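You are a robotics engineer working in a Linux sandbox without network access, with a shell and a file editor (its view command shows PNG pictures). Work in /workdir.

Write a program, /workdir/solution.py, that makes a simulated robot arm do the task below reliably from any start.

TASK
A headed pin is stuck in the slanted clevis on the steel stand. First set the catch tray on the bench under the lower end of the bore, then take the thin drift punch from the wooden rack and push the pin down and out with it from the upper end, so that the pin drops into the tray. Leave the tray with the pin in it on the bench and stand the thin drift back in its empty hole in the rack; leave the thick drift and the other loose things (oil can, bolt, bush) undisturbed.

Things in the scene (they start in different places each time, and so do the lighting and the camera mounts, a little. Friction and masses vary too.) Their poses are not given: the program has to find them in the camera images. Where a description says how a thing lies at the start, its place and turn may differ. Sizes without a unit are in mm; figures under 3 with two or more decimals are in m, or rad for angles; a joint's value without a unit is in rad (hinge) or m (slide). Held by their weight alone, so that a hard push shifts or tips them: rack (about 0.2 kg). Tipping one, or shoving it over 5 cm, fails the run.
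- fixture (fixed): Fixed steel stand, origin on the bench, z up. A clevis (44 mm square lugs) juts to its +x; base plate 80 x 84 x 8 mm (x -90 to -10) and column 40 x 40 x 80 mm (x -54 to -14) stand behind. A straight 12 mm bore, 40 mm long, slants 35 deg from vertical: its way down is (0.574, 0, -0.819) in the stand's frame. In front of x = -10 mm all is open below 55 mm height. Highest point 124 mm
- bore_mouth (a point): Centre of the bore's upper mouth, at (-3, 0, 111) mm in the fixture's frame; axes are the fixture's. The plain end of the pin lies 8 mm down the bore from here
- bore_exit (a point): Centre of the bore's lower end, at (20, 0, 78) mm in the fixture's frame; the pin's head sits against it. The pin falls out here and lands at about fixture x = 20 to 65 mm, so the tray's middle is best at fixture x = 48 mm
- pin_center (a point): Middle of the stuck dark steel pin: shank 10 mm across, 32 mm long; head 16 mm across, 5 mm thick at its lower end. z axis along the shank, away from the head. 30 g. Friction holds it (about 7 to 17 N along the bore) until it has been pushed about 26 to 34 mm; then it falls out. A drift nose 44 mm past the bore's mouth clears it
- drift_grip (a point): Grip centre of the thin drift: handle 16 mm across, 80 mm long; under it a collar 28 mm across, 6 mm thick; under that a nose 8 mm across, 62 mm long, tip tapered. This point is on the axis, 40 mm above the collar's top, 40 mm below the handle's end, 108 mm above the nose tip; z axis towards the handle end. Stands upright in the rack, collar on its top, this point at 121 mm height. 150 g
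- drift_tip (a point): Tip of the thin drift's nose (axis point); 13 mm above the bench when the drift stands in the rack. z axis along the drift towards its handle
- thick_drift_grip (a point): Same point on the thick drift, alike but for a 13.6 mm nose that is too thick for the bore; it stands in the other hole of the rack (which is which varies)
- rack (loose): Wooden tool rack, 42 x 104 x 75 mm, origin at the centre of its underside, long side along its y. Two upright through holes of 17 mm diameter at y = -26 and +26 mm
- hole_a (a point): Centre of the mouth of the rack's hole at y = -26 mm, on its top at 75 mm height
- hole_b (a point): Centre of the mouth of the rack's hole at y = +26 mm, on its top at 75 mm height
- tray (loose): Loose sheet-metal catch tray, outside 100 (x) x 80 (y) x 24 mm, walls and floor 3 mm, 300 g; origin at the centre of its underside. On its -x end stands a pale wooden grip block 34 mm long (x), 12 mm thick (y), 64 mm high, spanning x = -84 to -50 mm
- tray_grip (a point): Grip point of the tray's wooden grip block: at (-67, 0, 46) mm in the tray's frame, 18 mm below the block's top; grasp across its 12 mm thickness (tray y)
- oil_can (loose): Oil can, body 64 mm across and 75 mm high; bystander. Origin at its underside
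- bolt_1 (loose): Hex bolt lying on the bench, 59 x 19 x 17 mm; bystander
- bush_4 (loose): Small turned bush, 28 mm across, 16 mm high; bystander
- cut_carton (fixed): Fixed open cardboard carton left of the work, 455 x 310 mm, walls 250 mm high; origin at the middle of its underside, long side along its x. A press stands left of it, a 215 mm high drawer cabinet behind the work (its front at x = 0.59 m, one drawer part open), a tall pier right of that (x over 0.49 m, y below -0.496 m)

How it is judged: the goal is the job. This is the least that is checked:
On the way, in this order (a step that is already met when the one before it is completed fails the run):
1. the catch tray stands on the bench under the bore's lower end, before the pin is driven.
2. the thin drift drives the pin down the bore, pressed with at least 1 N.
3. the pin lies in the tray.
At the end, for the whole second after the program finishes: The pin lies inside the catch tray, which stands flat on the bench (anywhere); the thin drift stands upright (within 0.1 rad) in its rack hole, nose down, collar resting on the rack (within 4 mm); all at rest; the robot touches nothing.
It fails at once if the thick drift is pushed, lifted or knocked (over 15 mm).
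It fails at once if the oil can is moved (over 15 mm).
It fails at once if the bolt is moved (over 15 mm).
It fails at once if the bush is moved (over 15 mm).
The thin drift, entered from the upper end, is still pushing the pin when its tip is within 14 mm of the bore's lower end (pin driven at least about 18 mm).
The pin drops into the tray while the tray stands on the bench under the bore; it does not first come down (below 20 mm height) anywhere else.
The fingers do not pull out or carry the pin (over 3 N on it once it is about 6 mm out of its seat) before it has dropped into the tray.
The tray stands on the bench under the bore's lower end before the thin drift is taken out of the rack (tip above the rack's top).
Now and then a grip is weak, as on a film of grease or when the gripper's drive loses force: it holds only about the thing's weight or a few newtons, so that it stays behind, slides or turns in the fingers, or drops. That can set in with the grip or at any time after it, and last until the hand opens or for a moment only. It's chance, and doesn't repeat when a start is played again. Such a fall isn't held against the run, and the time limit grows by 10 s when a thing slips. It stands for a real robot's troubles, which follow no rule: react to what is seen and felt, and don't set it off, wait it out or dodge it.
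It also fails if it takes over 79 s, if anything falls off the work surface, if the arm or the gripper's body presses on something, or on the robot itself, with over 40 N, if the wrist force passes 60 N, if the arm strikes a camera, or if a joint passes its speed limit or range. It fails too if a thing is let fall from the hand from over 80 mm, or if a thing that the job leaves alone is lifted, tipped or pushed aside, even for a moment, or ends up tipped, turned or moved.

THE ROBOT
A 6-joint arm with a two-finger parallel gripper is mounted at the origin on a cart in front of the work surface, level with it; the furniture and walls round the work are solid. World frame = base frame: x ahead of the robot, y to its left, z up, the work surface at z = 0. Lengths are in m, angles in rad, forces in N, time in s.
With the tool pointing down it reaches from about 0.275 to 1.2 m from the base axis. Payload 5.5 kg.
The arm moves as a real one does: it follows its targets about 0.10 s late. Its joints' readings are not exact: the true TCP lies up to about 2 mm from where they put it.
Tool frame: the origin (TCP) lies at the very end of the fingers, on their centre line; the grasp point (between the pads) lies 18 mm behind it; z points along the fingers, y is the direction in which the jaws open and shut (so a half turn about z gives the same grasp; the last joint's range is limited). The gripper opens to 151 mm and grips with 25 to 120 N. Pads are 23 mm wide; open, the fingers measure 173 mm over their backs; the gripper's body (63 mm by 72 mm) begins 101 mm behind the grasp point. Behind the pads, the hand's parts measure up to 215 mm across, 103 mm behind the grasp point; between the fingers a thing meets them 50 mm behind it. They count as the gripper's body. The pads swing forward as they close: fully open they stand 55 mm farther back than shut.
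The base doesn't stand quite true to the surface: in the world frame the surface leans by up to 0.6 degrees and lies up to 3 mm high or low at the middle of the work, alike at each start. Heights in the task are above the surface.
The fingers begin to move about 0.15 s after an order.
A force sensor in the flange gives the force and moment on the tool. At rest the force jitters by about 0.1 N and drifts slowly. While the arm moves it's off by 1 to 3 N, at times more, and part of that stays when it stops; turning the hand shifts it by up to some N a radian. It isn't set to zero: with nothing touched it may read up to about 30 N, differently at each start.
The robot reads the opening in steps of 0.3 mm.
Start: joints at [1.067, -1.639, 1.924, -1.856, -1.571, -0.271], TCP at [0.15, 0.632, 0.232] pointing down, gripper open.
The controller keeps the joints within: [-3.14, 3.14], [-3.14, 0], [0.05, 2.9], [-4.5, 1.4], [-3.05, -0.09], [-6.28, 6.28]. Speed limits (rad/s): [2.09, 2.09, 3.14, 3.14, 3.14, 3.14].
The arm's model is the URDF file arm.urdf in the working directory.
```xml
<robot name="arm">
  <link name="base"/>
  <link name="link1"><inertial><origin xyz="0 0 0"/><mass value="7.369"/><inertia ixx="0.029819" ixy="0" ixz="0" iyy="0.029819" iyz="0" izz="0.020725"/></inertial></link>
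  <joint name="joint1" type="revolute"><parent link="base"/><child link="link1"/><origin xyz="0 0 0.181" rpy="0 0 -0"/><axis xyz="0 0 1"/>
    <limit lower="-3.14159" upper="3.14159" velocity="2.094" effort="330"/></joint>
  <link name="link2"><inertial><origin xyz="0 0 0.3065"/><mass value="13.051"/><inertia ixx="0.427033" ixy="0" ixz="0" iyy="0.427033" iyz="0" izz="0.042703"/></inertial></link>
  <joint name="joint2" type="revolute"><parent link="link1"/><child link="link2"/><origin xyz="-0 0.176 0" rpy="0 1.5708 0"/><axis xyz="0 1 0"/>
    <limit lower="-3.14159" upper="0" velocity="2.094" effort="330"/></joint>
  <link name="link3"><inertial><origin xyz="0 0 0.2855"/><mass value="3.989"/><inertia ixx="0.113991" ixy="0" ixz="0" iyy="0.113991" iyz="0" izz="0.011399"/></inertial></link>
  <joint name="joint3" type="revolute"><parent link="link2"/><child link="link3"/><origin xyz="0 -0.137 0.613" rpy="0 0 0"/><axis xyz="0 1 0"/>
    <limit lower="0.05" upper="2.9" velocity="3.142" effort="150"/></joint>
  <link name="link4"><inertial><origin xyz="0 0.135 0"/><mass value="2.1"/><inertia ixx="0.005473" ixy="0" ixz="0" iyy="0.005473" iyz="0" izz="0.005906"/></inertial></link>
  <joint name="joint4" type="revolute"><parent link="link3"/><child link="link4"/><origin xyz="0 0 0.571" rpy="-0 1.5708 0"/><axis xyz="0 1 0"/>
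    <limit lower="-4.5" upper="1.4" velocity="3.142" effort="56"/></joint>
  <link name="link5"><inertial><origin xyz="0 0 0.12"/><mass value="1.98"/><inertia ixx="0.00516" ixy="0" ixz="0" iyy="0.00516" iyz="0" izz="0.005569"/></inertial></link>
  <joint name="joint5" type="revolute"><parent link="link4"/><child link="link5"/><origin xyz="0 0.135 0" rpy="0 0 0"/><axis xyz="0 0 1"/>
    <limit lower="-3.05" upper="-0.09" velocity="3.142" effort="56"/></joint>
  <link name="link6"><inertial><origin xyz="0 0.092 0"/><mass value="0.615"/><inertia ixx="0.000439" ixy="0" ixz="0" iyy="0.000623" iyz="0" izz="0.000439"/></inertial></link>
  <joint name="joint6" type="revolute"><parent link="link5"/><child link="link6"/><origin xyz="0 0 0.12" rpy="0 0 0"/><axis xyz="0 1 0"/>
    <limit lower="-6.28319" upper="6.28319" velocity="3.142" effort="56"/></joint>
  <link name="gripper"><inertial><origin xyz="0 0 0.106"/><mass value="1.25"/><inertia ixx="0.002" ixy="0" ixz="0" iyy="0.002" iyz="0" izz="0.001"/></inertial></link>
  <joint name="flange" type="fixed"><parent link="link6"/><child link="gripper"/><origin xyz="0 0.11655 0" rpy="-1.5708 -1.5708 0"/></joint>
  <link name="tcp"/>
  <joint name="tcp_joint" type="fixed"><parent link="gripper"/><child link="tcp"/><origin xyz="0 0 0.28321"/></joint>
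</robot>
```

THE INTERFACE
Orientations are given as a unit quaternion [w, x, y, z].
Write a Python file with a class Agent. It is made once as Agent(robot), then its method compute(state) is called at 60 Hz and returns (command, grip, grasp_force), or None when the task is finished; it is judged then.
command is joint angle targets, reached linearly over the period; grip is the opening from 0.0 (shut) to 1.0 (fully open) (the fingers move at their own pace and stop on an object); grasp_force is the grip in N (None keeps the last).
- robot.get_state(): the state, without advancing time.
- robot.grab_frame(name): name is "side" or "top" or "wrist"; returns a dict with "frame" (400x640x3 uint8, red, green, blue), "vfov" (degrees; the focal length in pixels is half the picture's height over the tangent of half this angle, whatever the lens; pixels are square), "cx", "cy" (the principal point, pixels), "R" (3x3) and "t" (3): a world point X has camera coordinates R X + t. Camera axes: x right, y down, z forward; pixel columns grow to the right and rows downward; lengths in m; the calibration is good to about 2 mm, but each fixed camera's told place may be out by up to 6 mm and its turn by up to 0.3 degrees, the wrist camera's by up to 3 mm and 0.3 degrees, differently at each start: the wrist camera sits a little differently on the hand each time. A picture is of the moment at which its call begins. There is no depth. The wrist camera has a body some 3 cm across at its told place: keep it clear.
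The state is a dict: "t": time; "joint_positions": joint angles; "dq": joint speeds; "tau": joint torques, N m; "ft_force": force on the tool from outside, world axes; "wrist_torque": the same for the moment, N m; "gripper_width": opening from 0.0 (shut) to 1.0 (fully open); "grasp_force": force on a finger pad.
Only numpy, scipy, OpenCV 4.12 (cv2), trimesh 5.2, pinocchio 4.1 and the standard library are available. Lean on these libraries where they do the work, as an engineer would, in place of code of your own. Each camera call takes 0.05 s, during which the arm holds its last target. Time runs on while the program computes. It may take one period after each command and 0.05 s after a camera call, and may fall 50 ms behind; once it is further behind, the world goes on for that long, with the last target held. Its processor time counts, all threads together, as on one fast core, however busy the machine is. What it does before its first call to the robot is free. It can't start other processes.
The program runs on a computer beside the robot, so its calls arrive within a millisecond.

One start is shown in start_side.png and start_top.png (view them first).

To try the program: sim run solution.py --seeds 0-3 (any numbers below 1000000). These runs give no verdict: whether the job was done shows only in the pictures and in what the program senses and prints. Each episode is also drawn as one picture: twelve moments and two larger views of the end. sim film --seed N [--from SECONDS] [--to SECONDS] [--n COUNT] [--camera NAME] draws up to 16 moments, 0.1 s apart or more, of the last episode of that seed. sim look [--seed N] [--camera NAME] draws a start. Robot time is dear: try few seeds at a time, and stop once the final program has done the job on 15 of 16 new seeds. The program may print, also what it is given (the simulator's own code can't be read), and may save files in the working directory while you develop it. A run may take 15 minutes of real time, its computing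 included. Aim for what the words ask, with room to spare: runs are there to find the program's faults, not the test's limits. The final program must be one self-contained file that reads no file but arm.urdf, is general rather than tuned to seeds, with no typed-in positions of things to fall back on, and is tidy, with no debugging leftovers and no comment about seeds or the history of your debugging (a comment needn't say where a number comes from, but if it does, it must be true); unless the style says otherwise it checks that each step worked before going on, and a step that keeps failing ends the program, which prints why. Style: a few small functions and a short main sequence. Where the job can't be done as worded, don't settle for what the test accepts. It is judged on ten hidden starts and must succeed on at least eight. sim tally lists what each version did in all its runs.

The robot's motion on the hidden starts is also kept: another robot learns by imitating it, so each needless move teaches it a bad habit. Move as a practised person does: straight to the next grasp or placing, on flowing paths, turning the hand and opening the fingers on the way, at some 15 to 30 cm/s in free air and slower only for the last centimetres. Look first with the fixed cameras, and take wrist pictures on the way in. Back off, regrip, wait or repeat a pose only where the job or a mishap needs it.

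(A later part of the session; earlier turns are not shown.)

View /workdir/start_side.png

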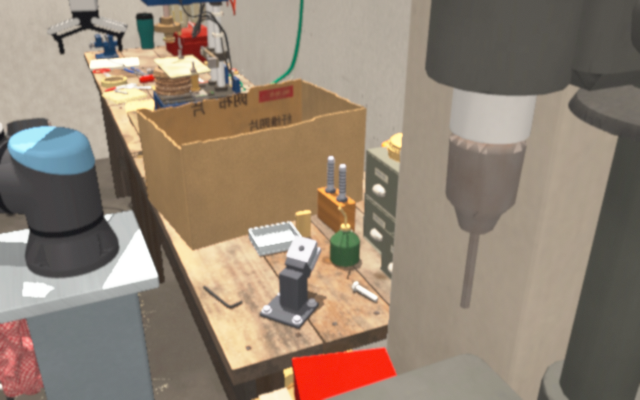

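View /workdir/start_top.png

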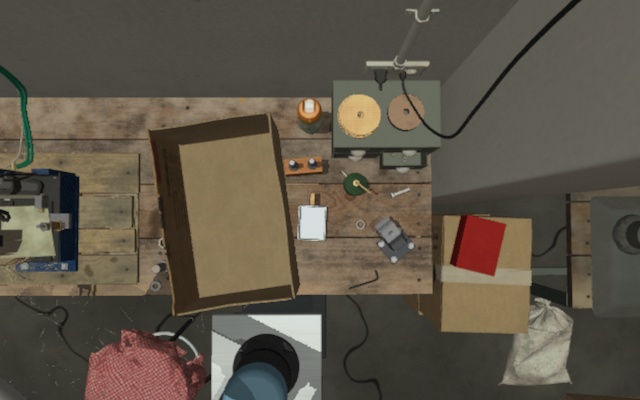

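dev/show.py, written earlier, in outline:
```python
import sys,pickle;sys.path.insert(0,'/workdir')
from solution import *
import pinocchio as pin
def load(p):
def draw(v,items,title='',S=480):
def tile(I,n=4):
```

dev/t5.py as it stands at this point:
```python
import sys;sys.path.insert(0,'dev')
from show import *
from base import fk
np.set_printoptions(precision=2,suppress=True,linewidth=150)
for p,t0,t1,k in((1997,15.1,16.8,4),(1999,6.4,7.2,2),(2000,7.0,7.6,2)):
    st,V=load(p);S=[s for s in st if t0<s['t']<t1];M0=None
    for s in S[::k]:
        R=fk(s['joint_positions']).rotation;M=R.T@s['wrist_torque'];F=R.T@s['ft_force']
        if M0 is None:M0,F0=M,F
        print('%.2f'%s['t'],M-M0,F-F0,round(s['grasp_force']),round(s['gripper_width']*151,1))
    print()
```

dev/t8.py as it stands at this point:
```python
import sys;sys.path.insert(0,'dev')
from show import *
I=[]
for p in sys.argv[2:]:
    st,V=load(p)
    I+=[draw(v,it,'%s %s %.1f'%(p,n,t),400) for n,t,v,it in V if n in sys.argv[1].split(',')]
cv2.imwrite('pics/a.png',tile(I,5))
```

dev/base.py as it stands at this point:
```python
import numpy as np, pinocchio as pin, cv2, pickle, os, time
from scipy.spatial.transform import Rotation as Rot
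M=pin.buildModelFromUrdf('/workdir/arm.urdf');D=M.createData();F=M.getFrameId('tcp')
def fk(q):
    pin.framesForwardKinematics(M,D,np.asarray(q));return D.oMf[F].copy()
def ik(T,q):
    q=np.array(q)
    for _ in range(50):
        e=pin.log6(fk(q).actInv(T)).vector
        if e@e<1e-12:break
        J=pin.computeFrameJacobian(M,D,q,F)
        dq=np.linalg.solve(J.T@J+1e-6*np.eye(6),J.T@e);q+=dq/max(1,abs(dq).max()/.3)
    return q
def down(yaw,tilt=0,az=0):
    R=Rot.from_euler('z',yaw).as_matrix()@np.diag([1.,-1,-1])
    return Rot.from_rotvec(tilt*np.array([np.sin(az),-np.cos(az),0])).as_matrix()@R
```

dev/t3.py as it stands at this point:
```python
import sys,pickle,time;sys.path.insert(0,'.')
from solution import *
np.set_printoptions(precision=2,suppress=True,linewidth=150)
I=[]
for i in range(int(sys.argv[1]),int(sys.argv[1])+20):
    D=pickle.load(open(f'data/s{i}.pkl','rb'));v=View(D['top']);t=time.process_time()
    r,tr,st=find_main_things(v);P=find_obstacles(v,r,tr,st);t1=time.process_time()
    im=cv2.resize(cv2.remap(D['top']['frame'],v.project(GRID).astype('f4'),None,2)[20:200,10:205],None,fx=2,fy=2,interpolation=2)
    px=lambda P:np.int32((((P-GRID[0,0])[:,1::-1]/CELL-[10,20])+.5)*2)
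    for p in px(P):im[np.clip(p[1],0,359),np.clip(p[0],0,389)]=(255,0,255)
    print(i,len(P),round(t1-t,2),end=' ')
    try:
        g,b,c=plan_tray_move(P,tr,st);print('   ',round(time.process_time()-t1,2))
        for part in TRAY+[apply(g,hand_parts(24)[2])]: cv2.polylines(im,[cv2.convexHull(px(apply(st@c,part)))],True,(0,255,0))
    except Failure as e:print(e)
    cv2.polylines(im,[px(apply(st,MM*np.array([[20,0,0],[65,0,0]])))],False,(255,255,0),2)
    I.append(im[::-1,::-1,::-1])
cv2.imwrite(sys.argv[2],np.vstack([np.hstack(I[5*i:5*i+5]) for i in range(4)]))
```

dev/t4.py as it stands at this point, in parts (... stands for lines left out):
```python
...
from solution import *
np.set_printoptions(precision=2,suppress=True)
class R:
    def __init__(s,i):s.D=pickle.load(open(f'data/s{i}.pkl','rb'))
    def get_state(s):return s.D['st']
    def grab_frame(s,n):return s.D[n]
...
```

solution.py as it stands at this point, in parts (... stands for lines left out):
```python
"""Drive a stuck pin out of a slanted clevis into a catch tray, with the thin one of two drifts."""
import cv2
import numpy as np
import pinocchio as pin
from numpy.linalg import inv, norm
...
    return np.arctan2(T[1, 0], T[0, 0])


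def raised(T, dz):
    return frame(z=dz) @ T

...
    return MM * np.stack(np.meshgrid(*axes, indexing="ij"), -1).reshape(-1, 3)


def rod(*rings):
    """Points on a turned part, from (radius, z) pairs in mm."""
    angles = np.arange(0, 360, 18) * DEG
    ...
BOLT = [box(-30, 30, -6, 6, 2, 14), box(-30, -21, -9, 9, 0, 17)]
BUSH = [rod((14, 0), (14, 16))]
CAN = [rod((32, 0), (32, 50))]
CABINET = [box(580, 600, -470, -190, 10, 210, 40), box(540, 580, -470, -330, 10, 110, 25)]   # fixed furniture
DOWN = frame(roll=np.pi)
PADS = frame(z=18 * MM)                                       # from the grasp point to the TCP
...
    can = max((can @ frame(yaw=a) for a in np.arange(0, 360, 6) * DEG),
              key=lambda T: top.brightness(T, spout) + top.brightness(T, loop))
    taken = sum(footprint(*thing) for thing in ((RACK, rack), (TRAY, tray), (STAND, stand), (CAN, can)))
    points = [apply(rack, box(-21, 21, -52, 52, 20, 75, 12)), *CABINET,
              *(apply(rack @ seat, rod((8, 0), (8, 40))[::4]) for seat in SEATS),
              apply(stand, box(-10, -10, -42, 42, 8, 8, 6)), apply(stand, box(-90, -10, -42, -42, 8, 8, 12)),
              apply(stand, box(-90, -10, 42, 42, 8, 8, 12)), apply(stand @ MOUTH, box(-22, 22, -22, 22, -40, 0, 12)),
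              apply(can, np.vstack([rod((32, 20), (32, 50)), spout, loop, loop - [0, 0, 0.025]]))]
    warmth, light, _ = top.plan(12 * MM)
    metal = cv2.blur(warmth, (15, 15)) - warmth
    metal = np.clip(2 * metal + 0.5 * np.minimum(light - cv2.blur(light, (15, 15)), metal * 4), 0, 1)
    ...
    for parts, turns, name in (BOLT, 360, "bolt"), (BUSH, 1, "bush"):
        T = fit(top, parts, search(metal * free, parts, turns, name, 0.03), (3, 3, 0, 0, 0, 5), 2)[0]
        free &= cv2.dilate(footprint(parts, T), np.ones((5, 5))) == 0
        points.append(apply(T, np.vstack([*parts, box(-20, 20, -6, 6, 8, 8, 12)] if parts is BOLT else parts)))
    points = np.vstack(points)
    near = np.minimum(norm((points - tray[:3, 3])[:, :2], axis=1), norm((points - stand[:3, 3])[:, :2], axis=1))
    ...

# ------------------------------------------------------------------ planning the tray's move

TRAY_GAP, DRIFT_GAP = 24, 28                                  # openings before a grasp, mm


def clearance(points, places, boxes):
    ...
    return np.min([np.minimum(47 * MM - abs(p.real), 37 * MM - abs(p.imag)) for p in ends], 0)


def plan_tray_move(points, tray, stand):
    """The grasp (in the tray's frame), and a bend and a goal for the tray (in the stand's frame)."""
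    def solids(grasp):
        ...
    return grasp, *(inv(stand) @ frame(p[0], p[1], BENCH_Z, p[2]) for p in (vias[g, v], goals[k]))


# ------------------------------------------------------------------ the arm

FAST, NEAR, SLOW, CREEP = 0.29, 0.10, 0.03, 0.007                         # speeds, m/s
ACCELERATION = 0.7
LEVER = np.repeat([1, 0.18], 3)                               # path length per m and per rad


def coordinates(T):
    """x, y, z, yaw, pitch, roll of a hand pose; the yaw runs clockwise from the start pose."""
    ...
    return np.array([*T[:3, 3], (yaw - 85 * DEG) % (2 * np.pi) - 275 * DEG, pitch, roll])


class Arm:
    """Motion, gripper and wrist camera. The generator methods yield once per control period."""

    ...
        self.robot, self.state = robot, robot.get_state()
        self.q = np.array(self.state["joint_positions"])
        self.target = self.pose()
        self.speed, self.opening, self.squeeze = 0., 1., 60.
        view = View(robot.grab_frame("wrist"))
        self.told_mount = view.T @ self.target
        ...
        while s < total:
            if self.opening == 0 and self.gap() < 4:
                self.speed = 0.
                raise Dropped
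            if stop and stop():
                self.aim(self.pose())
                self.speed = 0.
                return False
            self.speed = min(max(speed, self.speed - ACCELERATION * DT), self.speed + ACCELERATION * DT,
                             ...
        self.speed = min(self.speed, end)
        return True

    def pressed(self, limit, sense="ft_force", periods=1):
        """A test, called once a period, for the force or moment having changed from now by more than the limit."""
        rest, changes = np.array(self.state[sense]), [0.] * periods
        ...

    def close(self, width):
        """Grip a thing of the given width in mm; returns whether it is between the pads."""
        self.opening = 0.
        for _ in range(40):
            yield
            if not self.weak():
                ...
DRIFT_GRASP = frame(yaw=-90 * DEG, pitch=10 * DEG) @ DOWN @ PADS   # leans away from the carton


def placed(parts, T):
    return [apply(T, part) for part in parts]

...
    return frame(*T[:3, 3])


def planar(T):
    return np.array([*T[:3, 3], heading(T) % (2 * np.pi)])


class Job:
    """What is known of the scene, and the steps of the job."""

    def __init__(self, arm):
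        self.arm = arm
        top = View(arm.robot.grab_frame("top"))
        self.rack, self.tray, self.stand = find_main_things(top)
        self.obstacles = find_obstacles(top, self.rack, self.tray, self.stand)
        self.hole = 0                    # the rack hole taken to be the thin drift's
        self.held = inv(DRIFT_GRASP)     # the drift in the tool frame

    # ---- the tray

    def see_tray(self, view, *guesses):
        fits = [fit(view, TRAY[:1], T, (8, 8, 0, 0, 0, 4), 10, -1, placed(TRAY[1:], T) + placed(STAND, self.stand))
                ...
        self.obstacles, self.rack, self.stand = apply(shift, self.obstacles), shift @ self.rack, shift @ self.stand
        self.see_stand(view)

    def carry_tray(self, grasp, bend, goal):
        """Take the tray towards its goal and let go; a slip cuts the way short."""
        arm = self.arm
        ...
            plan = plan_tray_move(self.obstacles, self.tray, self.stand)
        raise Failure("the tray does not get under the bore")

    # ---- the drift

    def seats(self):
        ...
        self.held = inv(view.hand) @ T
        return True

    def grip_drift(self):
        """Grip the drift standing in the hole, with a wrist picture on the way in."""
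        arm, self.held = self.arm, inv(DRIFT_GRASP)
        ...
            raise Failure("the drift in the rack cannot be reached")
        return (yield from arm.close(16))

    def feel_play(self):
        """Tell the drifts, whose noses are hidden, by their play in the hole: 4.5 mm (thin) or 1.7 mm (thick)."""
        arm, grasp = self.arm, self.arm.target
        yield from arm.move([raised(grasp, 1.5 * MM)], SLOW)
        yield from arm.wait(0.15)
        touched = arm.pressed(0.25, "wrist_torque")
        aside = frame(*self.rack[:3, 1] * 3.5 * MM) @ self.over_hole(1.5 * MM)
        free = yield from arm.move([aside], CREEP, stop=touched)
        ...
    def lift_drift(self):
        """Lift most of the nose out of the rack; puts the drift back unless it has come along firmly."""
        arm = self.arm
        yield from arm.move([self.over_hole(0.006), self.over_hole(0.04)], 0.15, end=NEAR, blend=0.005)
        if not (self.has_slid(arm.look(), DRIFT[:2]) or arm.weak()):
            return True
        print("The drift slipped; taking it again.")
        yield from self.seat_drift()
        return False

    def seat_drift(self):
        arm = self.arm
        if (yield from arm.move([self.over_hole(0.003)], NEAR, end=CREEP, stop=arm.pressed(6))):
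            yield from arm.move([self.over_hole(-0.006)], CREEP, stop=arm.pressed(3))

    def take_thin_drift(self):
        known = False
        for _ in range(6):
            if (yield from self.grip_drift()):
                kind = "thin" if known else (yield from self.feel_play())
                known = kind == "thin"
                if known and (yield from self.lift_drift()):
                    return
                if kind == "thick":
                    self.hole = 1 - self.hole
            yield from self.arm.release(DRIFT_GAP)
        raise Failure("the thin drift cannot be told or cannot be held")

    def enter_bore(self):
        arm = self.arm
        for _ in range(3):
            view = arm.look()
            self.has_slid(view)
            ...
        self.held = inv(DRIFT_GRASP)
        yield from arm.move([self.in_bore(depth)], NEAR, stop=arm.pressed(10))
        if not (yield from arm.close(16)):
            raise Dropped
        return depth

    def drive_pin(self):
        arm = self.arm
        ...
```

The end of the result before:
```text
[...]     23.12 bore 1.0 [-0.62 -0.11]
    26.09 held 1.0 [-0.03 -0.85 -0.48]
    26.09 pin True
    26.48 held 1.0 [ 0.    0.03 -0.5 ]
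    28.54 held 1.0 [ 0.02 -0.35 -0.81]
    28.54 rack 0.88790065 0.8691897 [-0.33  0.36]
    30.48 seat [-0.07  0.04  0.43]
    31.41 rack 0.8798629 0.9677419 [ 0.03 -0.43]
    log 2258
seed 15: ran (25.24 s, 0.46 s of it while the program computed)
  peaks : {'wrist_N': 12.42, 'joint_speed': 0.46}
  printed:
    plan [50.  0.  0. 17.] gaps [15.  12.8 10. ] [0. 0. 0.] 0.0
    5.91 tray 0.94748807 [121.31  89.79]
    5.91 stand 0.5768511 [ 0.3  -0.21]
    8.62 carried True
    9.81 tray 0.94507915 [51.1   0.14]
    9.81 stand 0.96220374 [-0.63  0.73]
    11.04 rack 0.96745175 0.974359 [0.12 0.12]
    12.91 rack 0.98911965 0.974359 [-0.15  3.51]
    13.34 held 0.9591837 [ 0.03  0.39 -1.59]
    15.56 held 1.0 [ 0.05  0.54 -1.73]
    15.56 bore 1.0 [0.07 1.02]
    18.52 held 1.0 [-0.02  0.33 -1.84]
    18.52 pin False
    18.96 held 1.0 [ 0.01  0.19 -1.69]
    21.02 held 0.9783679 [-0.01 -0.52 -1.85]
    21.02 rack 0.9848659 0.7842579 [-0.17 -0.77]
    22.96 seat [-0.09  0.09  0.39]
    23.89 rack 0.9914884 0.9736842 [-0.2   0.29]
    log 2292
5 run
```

```bash
cd /workdir; cat > dev/t5.py <<'E'
import sys;sys.path.insert(0,'dev')
from show import *
I=[]
for a in sys.argv[1:]:
    p,t0,t1=a.split(':');st,V=load(p);I.append(plot(st,float(t0),float(t1),W=480,H=200))
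cv2.imwrite('pics/b.png',np.hstack(I))
E
python3 dev/t5.py 2201:6.8:9 2255:6:7.5 2258:6.5:8 2200:11:14; python3 dev/t8.py pin,tray 2199 2201 2255 2256 2258 2292
```

View /workdir/pics/b.png

View /workdir/pics/a.png

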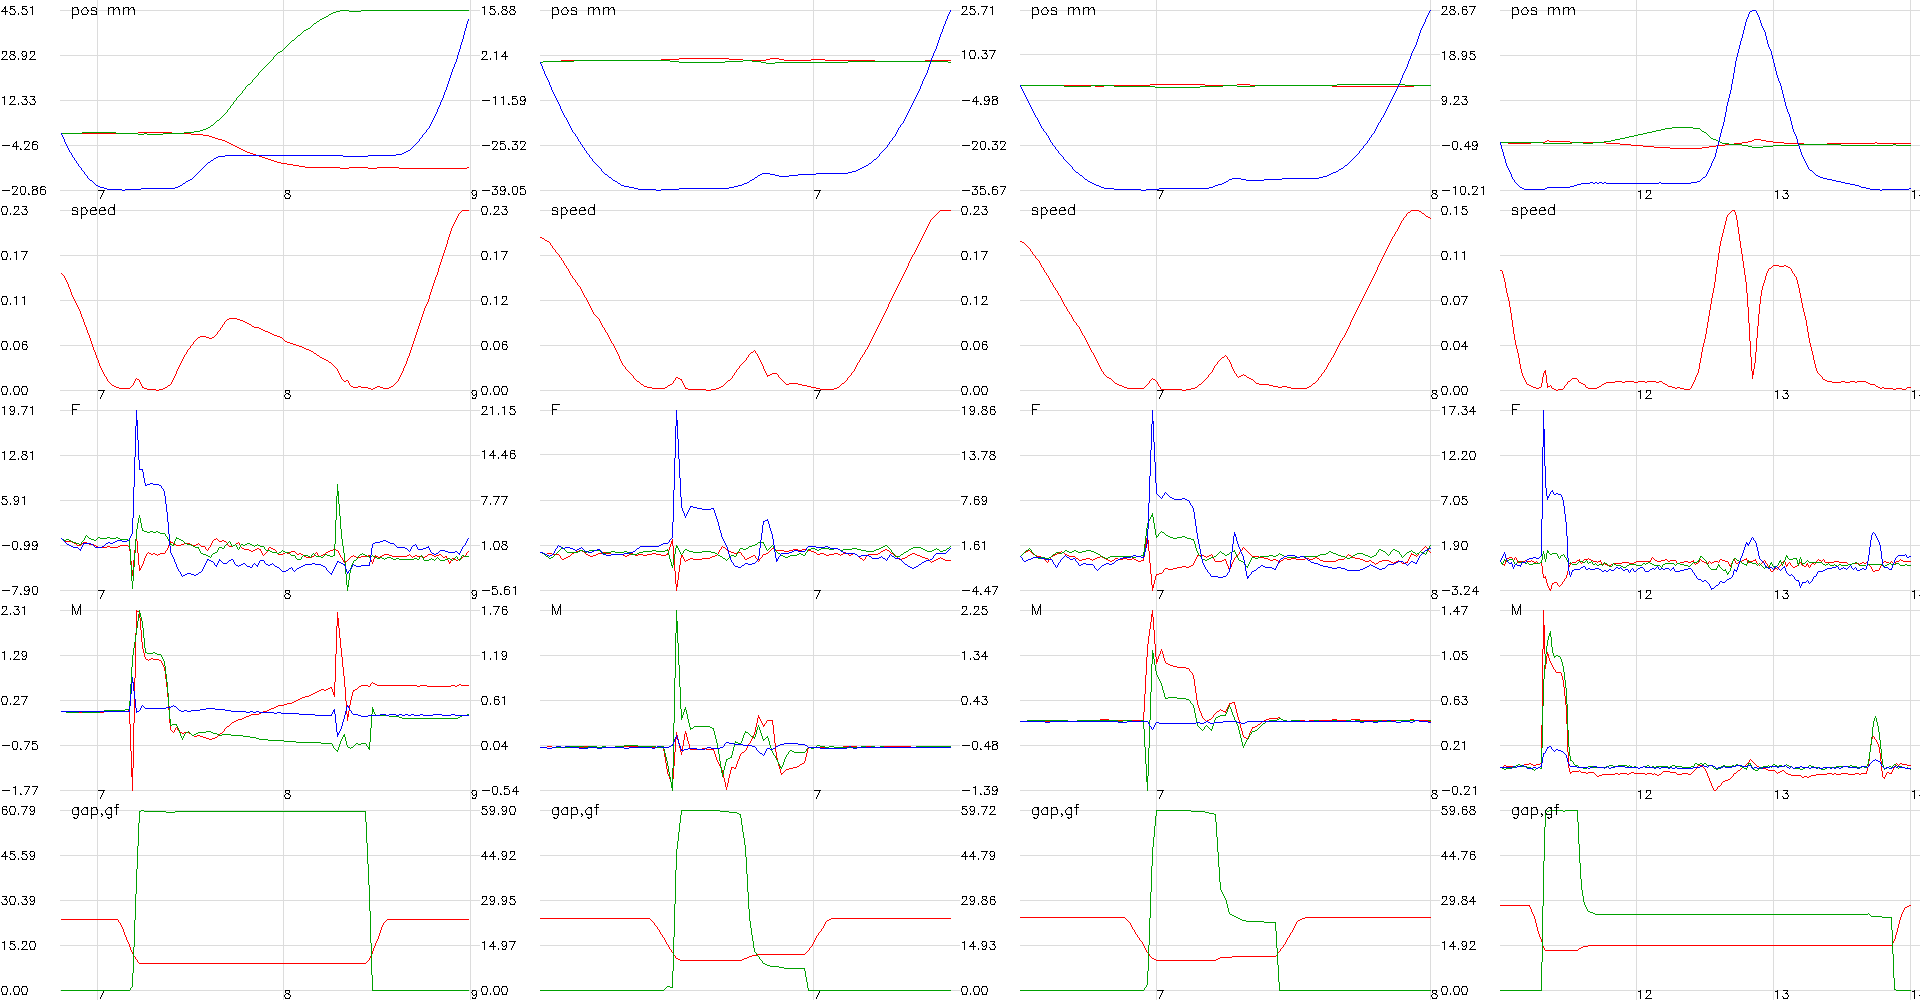

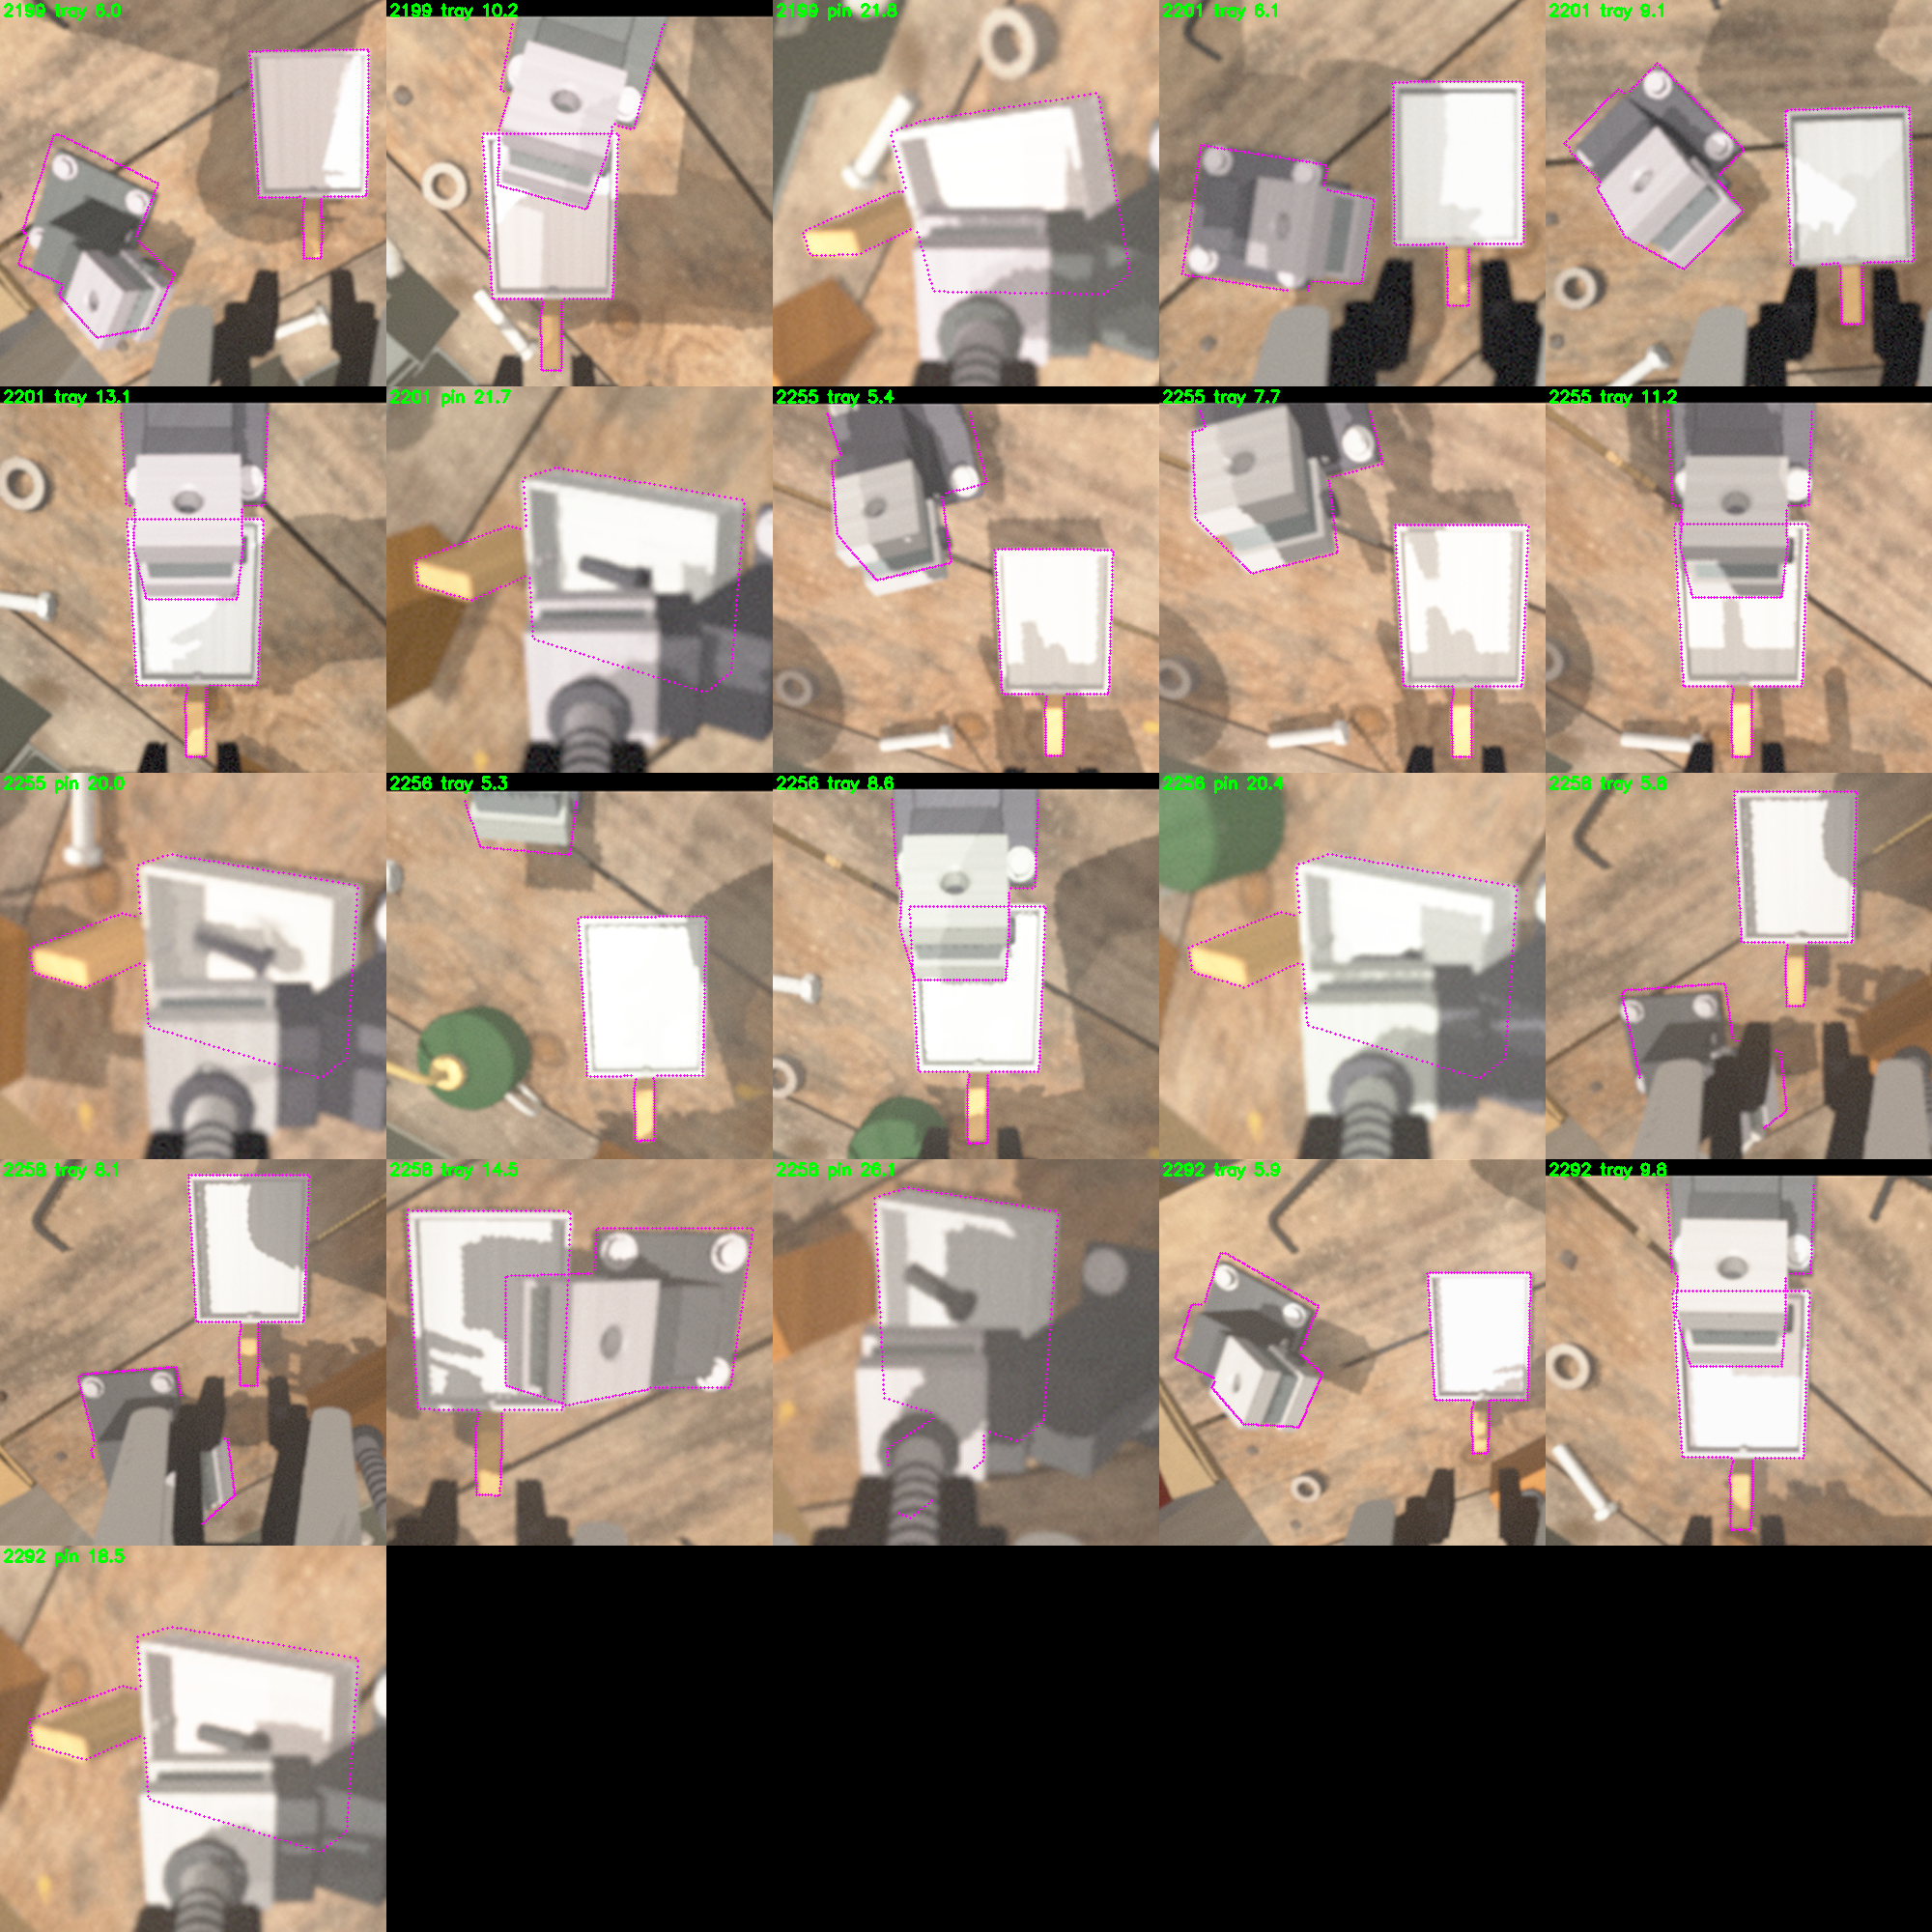

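```bash
cd /workdir; python3 - <<'E'
import sys;sys.path.insert(0,'dev')
from show import *
from base import fk
for p in(2201,2199,2292):
    st,V=load(p);S=[s for s in st if s['grasp_force']==0][::5]
    A=[];b=[]
    for s in S:
        z=fk(s['joint_positions']).rotation[:,2];A.append(np.c_[np.eye(3),np.cross(z,[0,0,-1])]);b.append(s['wrist_torque'])
    A=np.vstack(A);b=np.hstack(b);x=np.linalg.lstsq(A,b)[0];print(x,np.std(A@x-b))
E
python3 - <<'E'
s=open('solution.py').read()
s=s.replace("import cv2\n","from contextlib import suppress\n\nimport cv2\n",1)
s=s.replace('''def rod(*rings):''','''def fence(x0, x1, y0, y1, heights, step=10):
    """Points round a rectangle at several heights, given in mm."""
    sides = (x0, x0, y0, y1), (x1, x1, y0, y1), (x0, x1, y0, y0), (x0, x1, y1, y1)
    return np.unique(np.vstack([box(*side, z, z, step) for side in sides for z in heights]), axis=0)


def rod(*rings):''')
a=s.index("    points = [apply(rack, box");b=s.index("    warmth, light, _ = top.plan(12")
s=s[:a]+'''    points = [*CABINET, apply(rack, fence(-21, 21, -52, 52, (20, 74))),
              *(apply(rack @ seat, rod((8, -10), (8, 15), (8, 40))[::4]) for seat in SEATS),
              apply(stand, fence(-90, -10, -42, 42, [8])), apply(stand @ MOUTH, fence(-22, 22, -22, 22, (0, -20, -40))),
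              apply(can, np.vstack([rod((32, 20), (32, 50)), spout, loop - [0, 0, 0.02]]))]
'''+s[b:]
s=s.replace("box(-20, 20, -6, 6, 8, 8, 12)]","fence(-20, 20, -6, 6, [8])]")
s=s.replace("CABINET = [box(580, 600, -470, -190, 10, 210, 40), box(540, 580, -470, -330, 10, 110, 25)]","CABINET = [fence(582, 600, -470, -190, (20, 130), 20), fence(540, 582, -470, -330, (20, 100), 20)]")
a=s.index("def plan_tray_move");b=s.index("# ------------------------------------------------------------------ the arm")
s=s[:a]+'''def tray_solids(grasp, gap):
    """Boxes for the tray, tall enough to cover its lift, and for the hand on it."""
    tray = [(np.vstack([part - [0, 0, 0.03], part + [0, 0, TRAY_LIFT]]), frame()) for part in TRAY]
    return tray + [(np.vstack([part, part * [1, -1, 1]]), grasp) for part in hand_parts(gap)[:3]]


def tray_goals(points, start, stand, boxes):
    """The cheapest few free places under the bore, each with a different turn, and their costs."""
    x, y, turn = np.meshgrid(np.arange(36, 57, 2) * MM, np.arange(-24, 25, 6) * MM, np.arange(-105, 106, 15) * DEG)
    x, y, turn = (a.reshape(-1, a.shape[-1]) for a in (x, y, turn))
    goals = apply(stand, np.stack([x, y, 0 * x], -1))
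    goals[..., 2] = heading(stand) + np.pi + turn
    gap, catch = clearance(points, goals, boxes), catch_margin(x, y, turn)
    cost = (shortfall(gap, 9 * MM) + shortfall(catch, 18 * MM) / 4 + (np.hypot(x - 48 * MM, y) / (5 * MM)) ** 2
            + 2 * abs(turn) + 2 * abs(goals[..., 2] - start[2]))
    cost[(gap < MM) | (catch < 6 * MM)] = np.inf
    best = sorted(zip(cost.argmin(0), range(cost.shape[1])), key=lambda k: cost[k])[:5]
    return [(goals[k], cost[k]) for k in best if np.isfinite(cost[k])]


def curve(start, via, goal, u):
    return (1 - u) ** 2 * start + 2 * u * (1 - u) * via + u ** 2 * goal


def plan_tray_move(points, tray, stand):
    """The grasp, in the tray's frame; the control point and the end of its curved path, in the stand's frame."""
    start = planar(tray)
    grasps = [frame(-68 * MM, 0, z * MM, pitch=lean * DEG) @ DOWN @ PADS
              for lean in (0, -10, 10, -20, 20, -30) for z in (48, 56)]
    grasp = min(grasps, key=lambda g: shortfall(clearance(points, start, tray_solids(g, TRAY_GAP)[2:]), 7 * MM))
    carried = tray_solids(grasp, 12)
    wanted = min(clearance(points, start, carried), 9 * MM)
    bends = np.array([(a * MM, b * MM, c) for a in range(-80, 81, 40) for b in range(-80, 81, 40) for c in (0, -0.6, 0.6)])
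    best, choice = np.inf, None
    for goal, cost in tray_goals(points, start, stand, tray_solids(grasp, TRAY_GAP)):
        if cost < best:
            vias = (start + goal) / 2 + bends
            gap = clearance(points, curve(start, vias, goal, np.linspace(0, 1, 18)[1:-1, None, None]), carried).min(0)
            total = cost + shortfall(gap, wanted) + norm(bends * [50, 50, 3], axis=1)
            total[gap < min(wanted - MM, MM)] = np.inf
            if total.min() < best:
                best, choice = total.min(), (vias[total.argmin()], goal)
                info = (inv(stand) @ on_bench(goal))[:2, 3] / MM, (goal[2] - heading(stand)) / DEG - 180, wanted / MM, gap[total.argmin()] / MM, clearance(points, goal, tray_solids(grasp, TRAY_GAP)) / MM, bends[total.argmin()], grasp[0, 2]  # DBG
    if choice is None:
        raise Failure("the tray cannot be set under the bore without shifting a thing that must be left alone")
    print('plan', *(np.round(i, 2) for i in info))  # DBG
    return grasp, *(inv(stand) @ on_bench(place) for place in choice)


'''+s[b:]
s=s.replace("TRAY_GAP, DRIFT_GAP = 24, 28                                  # openings before a grasp, mm","TRAY_GAP, DRIFT_GAP = 24, 28                                  # openings before a grasp, mm\nTRAY_LIFT = 13 * MM")
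a=s.index("def placed(parts");b=s.index("class Job:")
s=s[:a]+s[b:]
s=s.replace('''def raised(T, dz):''','''def planar(T):
    return np.array([*T[:2, 3], heading(T) % (2 * np.pi)])


def on_bench(place):
    return frame(place[0], place[1], BENCH_Z, place[2])


def upright(T):
    return frame(*T[:3, 3])


def placed(parts, T):
    return [apply(T, part) for part in parts]


def raised(T, dz):''')
# arm
a=s.index("    def pressed(");b=s.index("    def wait(")
s=s[:a]+'''    def force(self):
        return np.array(self.state["ft_force"])

    def moment(self):
        """The wrist moment without that of the hand's own weight."""
        return self.state["wrist_torque"] - HAND_MOMENT * np.cross(self.pose()[:3, 2], [0, 0, -1])

    def pressed(self, limit):
        return changed(self.force, limit)

    def weak(self):
        return self.state["grasp_force"] < 0.6 * GRIP

'''+s[b:]
s=s.replace('''class Arm:''','''def changed(reading, limit, periods=1):
    """A test, called once a period, for a reading staying more than the limit from its present value."""
    rest, changes = reading(), [0.] * periods

    def test():
        changes.append(norm(reading() - rest))
        return min(changes[-periods:]) > limit
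    return test


class Arm:''')
s=s.replace("0., 1., 60.","0., 1., GRIP").replace("ACCELERATION = 0.7\n","ACCELERATION = 0.7\nGRIP = 60.                                                    # N\nHAND_MOMENT = 3.0                                             # N m, measured with the hand tilted\n")
s=s.replace('arm.pressed(0.25, "wrist_torque")','changed(arm.moment, 0.25)')
s=s.replace('''                raise Dropped
            if stop''','''                raise Dropped
            if self.opening == 0 and self.weak():
                self.squeeze = 120.
            if stop''')
s=s.replace("        self.opening = 0.\n","        self.opening, self.squeeze = 0., GRIP\n")
a=s.index("    def carry_tray");b=s.index("    # ---- the drift")
s=s[:a]+'''    def descend(self, grasp, name):
        """Line up over a grasp pose in the first third of the way, and go straight down to it."""
        arm = self.arm
        height = max(0, arm.target[2, 3] - grasp[2, 3])
        if not (yield from arm.move([raised(grasp, 0.7 * height), grasp], 0.2, blend=0.02, stop=arm.pressed(10))):
            raise Failure(f"the hand met something on its way to the {name}")

    def carry_tray(self, grasp, via, goal):
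        """Grip the tray and take it to its goal; returns False if a slip or a bump cut the way short."""
        arm = self.arm
        dragging, bumped = changed(arm.moment, 0.75, 10), arm.pressed(18)
        places = planar(self.tray), planar(self.stand @ via), planar(self.stand @ goal)
        path = [on_bench(curve(*places, u)) @ grasp for u in np.linspace(0, 1, 13)]
        with suppress(Dropped):
            if (yield from arm.close(12)):
                yield from arm.move([raised(path[0], 0.005)], NEAR, end=NEAR)
                if (yield from arm.move([*(raised(T, TRAY_LIFT) for T in path), raised(path[-1], 0.002)], 0.18, CREEP,
                                        blend=0.012, stop=lambda: dragging() or bumped() or arm.weak())):
                    yield from arm.move([raised(arm.target, -0.005)], CREEP, stop=arm.pressed(3))
                    return True
                yield from arm.move([raised(arm.target, path[0][2, 3] + MM - arm.target[2, 3])], SLOW, stop=arm.pressed(6))
        return False

    def place_tray(self):
        arm = self.arm
        grasp, via, goal = plan_tray_move(self.obstacles, self.tray, self.stand)
        yield from self.approach_tray(grasp)
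        for _ in range(5):
            yield from self.descend(self.tray @ grasp, "tray")
            arrived = yield from self.carry_tray(grasp, via, goal)
            yield from arm.release(TRAY_GAP)
            left = on_bench(planar(arm.target @ inv(grasp)))
            if arrived:
                yield from arm.move([raised(arm.target, 0.09)], end=NEAR)
            view = arm.look()
            self.see_tray(view, left, self.tray)
            self.see_stand(view)
            T = inv(self.stand) @ self.tray
            if norm((T - goal)[:2, 3]) < 10 * MM and catch_margin(*T[:2, 3], heading(T)) > 6 * MM:
                return
            print("The tray slipped; taking it again.")
            grasp, via, goal = plan_tray_move(self.obstacles, self.tray, self.stand)
            if not arrived and abs((inv(arm.target) @ self.tray @ grasp)[1, 3]) > 4 * MM:
                yield from arm.move([raised(arm.target, 0.06)], end=NEAR)
        raise Failure("the tray does not get under the bore")

'''+s[b:]
a=s.index("    def grip_drift");b=s.index("    def feel_play")
s=s[:a]+'''    def approach_drift(self):
        arm = self.arm
        arm.opening = DRIFT_GAP / 151
        clear = raised(arm.target, max(0, 0.185 - arm.target[2, 3]))
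        yield from arm.move([clear, self.over_hole(0.1), self.over_hole(0.07)], end=NEAR, blend=0.04)

    def grip_drift(self):
        """Grip the drift standing in the hole below the open hand."""
        drift, share = self.see_rack(self.arm.look(), self.seats()[self.hole])
        if share < 0.4:
            raise Failure("the drift is not to be seen in the rack")
        self.held = inv(DRIFT_GRASP)
        yield from self.descend(upright(drift) @ DRIFT_GRASP, "drift")
        return (yield from self.arm.close(16))

'''+s[b:]
s=s.replace('''        yield from arm.move([self.over_hole(0.006), self.over_hole(0.04)], 0.15, end=NEAR, blend=0.005)
        if not (self.has_slid(arm.look(), DRIFT[:2]) or arm.weak()):
            return True
''','''        if not arm.weak():
            yield from arm.move([self.over_hole(0.006), self.over_hole(0.04)], 0.15, NEAR, blend=0.005, stop=arm.weak)
            if not (self.has_slid(arm.look(), DRIFT[:2]) or arm.weak()):
                return True
''')
s=s.replace('''        if (yield from arm.move([self.over_hole(0.003)], NEAR, end=CREEP, stop=arm.pressed(6))):
            yield from arm.move([self.over_hole(-0.006)], CREEP, stop=arm.pressed(3))
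''','''        height = min(0.003, arm.target[2, 3] - self.over_hole(0)[2, 3])
        if (yield from arm.move([self.over_hole(height)], NEAR, end=CREEP, stop=arm.pressed(6))):
            yield from arm.move([self.over_hole(-0.005)], CREEP, stop=arm.pressed(3))
''')
a=s.index("    def take_thin_drift");b=s.index("    def enter_bore")
s=s[:a]+'''    def take_thin_drift(self):
        kind = None
        yield from self.approach_drift()
        for _ in range(7):
            if (yield from self.grip_drift()):
                if kind != "thin":
                    kind = yield from self.feel_play()
                if kind == "thin" and (yield from self.lift_drift()):
                    return
            yield from self.arm.release(DRIFT_GAP)
            if kind == "thick":
                self.hole, kind = 1 - self.hole, None
                yield from self.approach_drift()
        raise Failure("the thin drift cannot be told from the thick one, or cannot be held")

'''+s[b:]
open('solution.py','w').write(s)
E
sed -i 's/^    def __init__(s,i)/    def __init__(s,i)/' dev/t4.py
python3 dev/t3.py 0 pics/a.png | tr '\n' ' ' | sed 's/ \([0-9]* [0-9][0-9][0-9] \)/\n\1/g';python3 dev/t3.py 20 pics/b.png | tr '\n' ' ' | sed 's/ \([0-9]* [0-9][0-9][0-9] \)/\n\1/g'
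```

```text
[0.53878779 0.35799282 0.27934043 2.87930634] 0.2639445982385988
[0.02494135 0.38596629 0.03498262 2.98395021] 0.11205913101507338
[ 0.10864098 -0.13856989 -0.11658701  3.91798155] 0.1350063227011438
0 375 0.15 the tray cannot be set under the bore without shifting a thing that must be left alone
1 330 0.19 plan [50.  0.] 0.0 9.0 9.12 10.0 [0. 0. 0.] 0.0     0.11
2 412 0.2 plan [50. 12.] 0.0 9.0 10.36 9.59 [0.  0.  0.6] 0.0     0.22
3 354 0.2 plan [50.  0.] 0.0 9.0 9.54 10.0 [0. 0. 0.] 0.0     0.13
4 410 0.19 plan [42.  6.] 90.0 9.0 5.37 7.97 [ 0.04  0.   -0.6 ] 0.0     0.23
5 384 0.22 plan [48.  0.] 0.0 9.0 7.24 8.0 [-0.04  0.    0.  ] 0.0     0.14
6 370 0.22 plan [50.  0.] 0.0 7.15 8.45 10.0 [0.  0.  0.6] 0.0     0.14
7 316 0.2 plan [50.  0.] 0.0 9.0 13.19 10.0 [0. 0. 0.] 0.0     0.1
8 346 0.18 plan [50.  0.] 0.0 9.0 11.08 10.0 [0.   0.04 0.  ] 0.0     0.23
9 336 0.21 plan [50.  0.] 0.0 9.0 14.8 10.0 [0. 0. 0.] 0.0     0.1
10 306 0.21 plan [50.  0.] 0.0 9.0 11.3 10.0 [0. 0. 0.] 0.0     0.09
11 305 0.19 plan [50.  0.] 0.0 9.0 11.34 10.0 [0. 0. 0.] 0.0     0.09
12 396 0.2 plan [42.  0.] 90.0 9.0 9.97 12.0 [-0.04  0.04  0.6 ] 0.0     0.2
13 388 0.18 plan [50.  6.] 0.0 9.0 13.56 10.0 [0. 0. 0.] 0.0     0.11
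14 366 0.2 plan [42.  0.] 90.0 9.0 7.98 12.0 [-0.08  0.08  0.6 ] 0.0     0.15
15 332 0.18 plan [50. -0.] 0.0 9.0 11.41 10.0 [0. 0. 0.] 0.0     0.09
16 364 0.18 plan [50. -0.] 0.0 9.0 13.1 10.0 [0. 0. 0.] 0.0     0.12
17 364 0.19 plan [50.  0.] 0.0 9.0 12.2 10.0 [0. 0. 0.] 0.0     0.11
18 350 0.2 plan [48.  6.] 0.0 7.15 6.1 7.39 [-0.04  0.04  0.  ] 0.0     0.12
19 354 0.18 plan [42.  6.] 90.0 9.0 11.55 10.29 [0.   0.08 0.6 ] 0.0     0.11 20 356 0.18 plan [50.  0.] -0.0 9.0 10.83 10.0 [0. 0. 0.] 0.0     0.13
21 268 0.18 plan [50.  0.] 0.0 9.0 10.39 10.0 [0. 0. 0.] 0.0     0.08
22 310 0.19 plan [50.  0.] 0.0 9.0 10.69 10.0 [0. 0. 0.] 0.0     0.08
23 264 0.18 plan [50.  0.] 0.0 9.0 9.59 10.0 [0. 0. 0.] 0.0     0.08
24 337 0.18 plan [42.  0.] 90.0 9.0 10.15 12.0 [0.  0.  0.6] 0.0     0.14
25 366 0.22 plan [50.  0.] 0.0 9.0 11.46 10.0 [0. 0. 0.] 0.0     0.13
26 304 0.22 plan [50.  0.] 0.0 9.0 9.8 10.0 [0.  0.  0.6] 0.0     0.1
27 374 0.2 plan [50.  0.] 0.0 9.0 10.42 10.0 [0. 0. 0.] 0.0     0.12
28 314 0.21 plan [50.  0.] -0.0 9.0 14.18 10.0 [0. 0. 0.] 0.0     0.08
29 332 0.18 plan [50.  0.] 0.0 9.0 13.47 10.0 [0. 0. 0.] 0.0     0.1
30 368 0.19 plan [48. -0.] 0.0 9.0 8.56 8.0 [0. 0. 0.] 0.0     0.1
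31 368 0.19 plan [48. 12.] 0.0 9.0 8.1 7.73 [0. 0. 0.] 0.0     0.12
32 380 0.23 plan [48.  0.] 0.0 9.0 8.42 8.0 [-0.04  0.04  0.  ] 0.0     0.67
33 324 0.21 plan [50. -0.] 0.0 9.0 13.53 10.0 [0. 0. 0.] 0.0     0.09
34 308 0.16 plan [50. -0.] 0.0 9.0 11.3 10.0 [0.  0.  0.6] 0.0     0.09
35 322 0.2 plan [50.  0.] 0.0 9.0 9.47 10.0 [0. 0. 0.] 0.0     0.11
36 324 0.2 plan [50. -0.] 0.0 9.0 6.72 10.0 [-0.04  0.    0.6 ] 0.0     0.12
37 320 0.19 plan [50.  0.] 0.0 9.0 12.9 10.0 [0. 0. 0.] 0.0     0.09
38 378 0.2 plan [50.  0.] 0.0 9.0 9.72 10.0 [-0.04  0.    0.6 ] 0.0     0.12
39 389 0.2 plan [50. 12.] 0.0 9.0 10.05 10.0 [0. 0. 0.] 0.0     0.37
```

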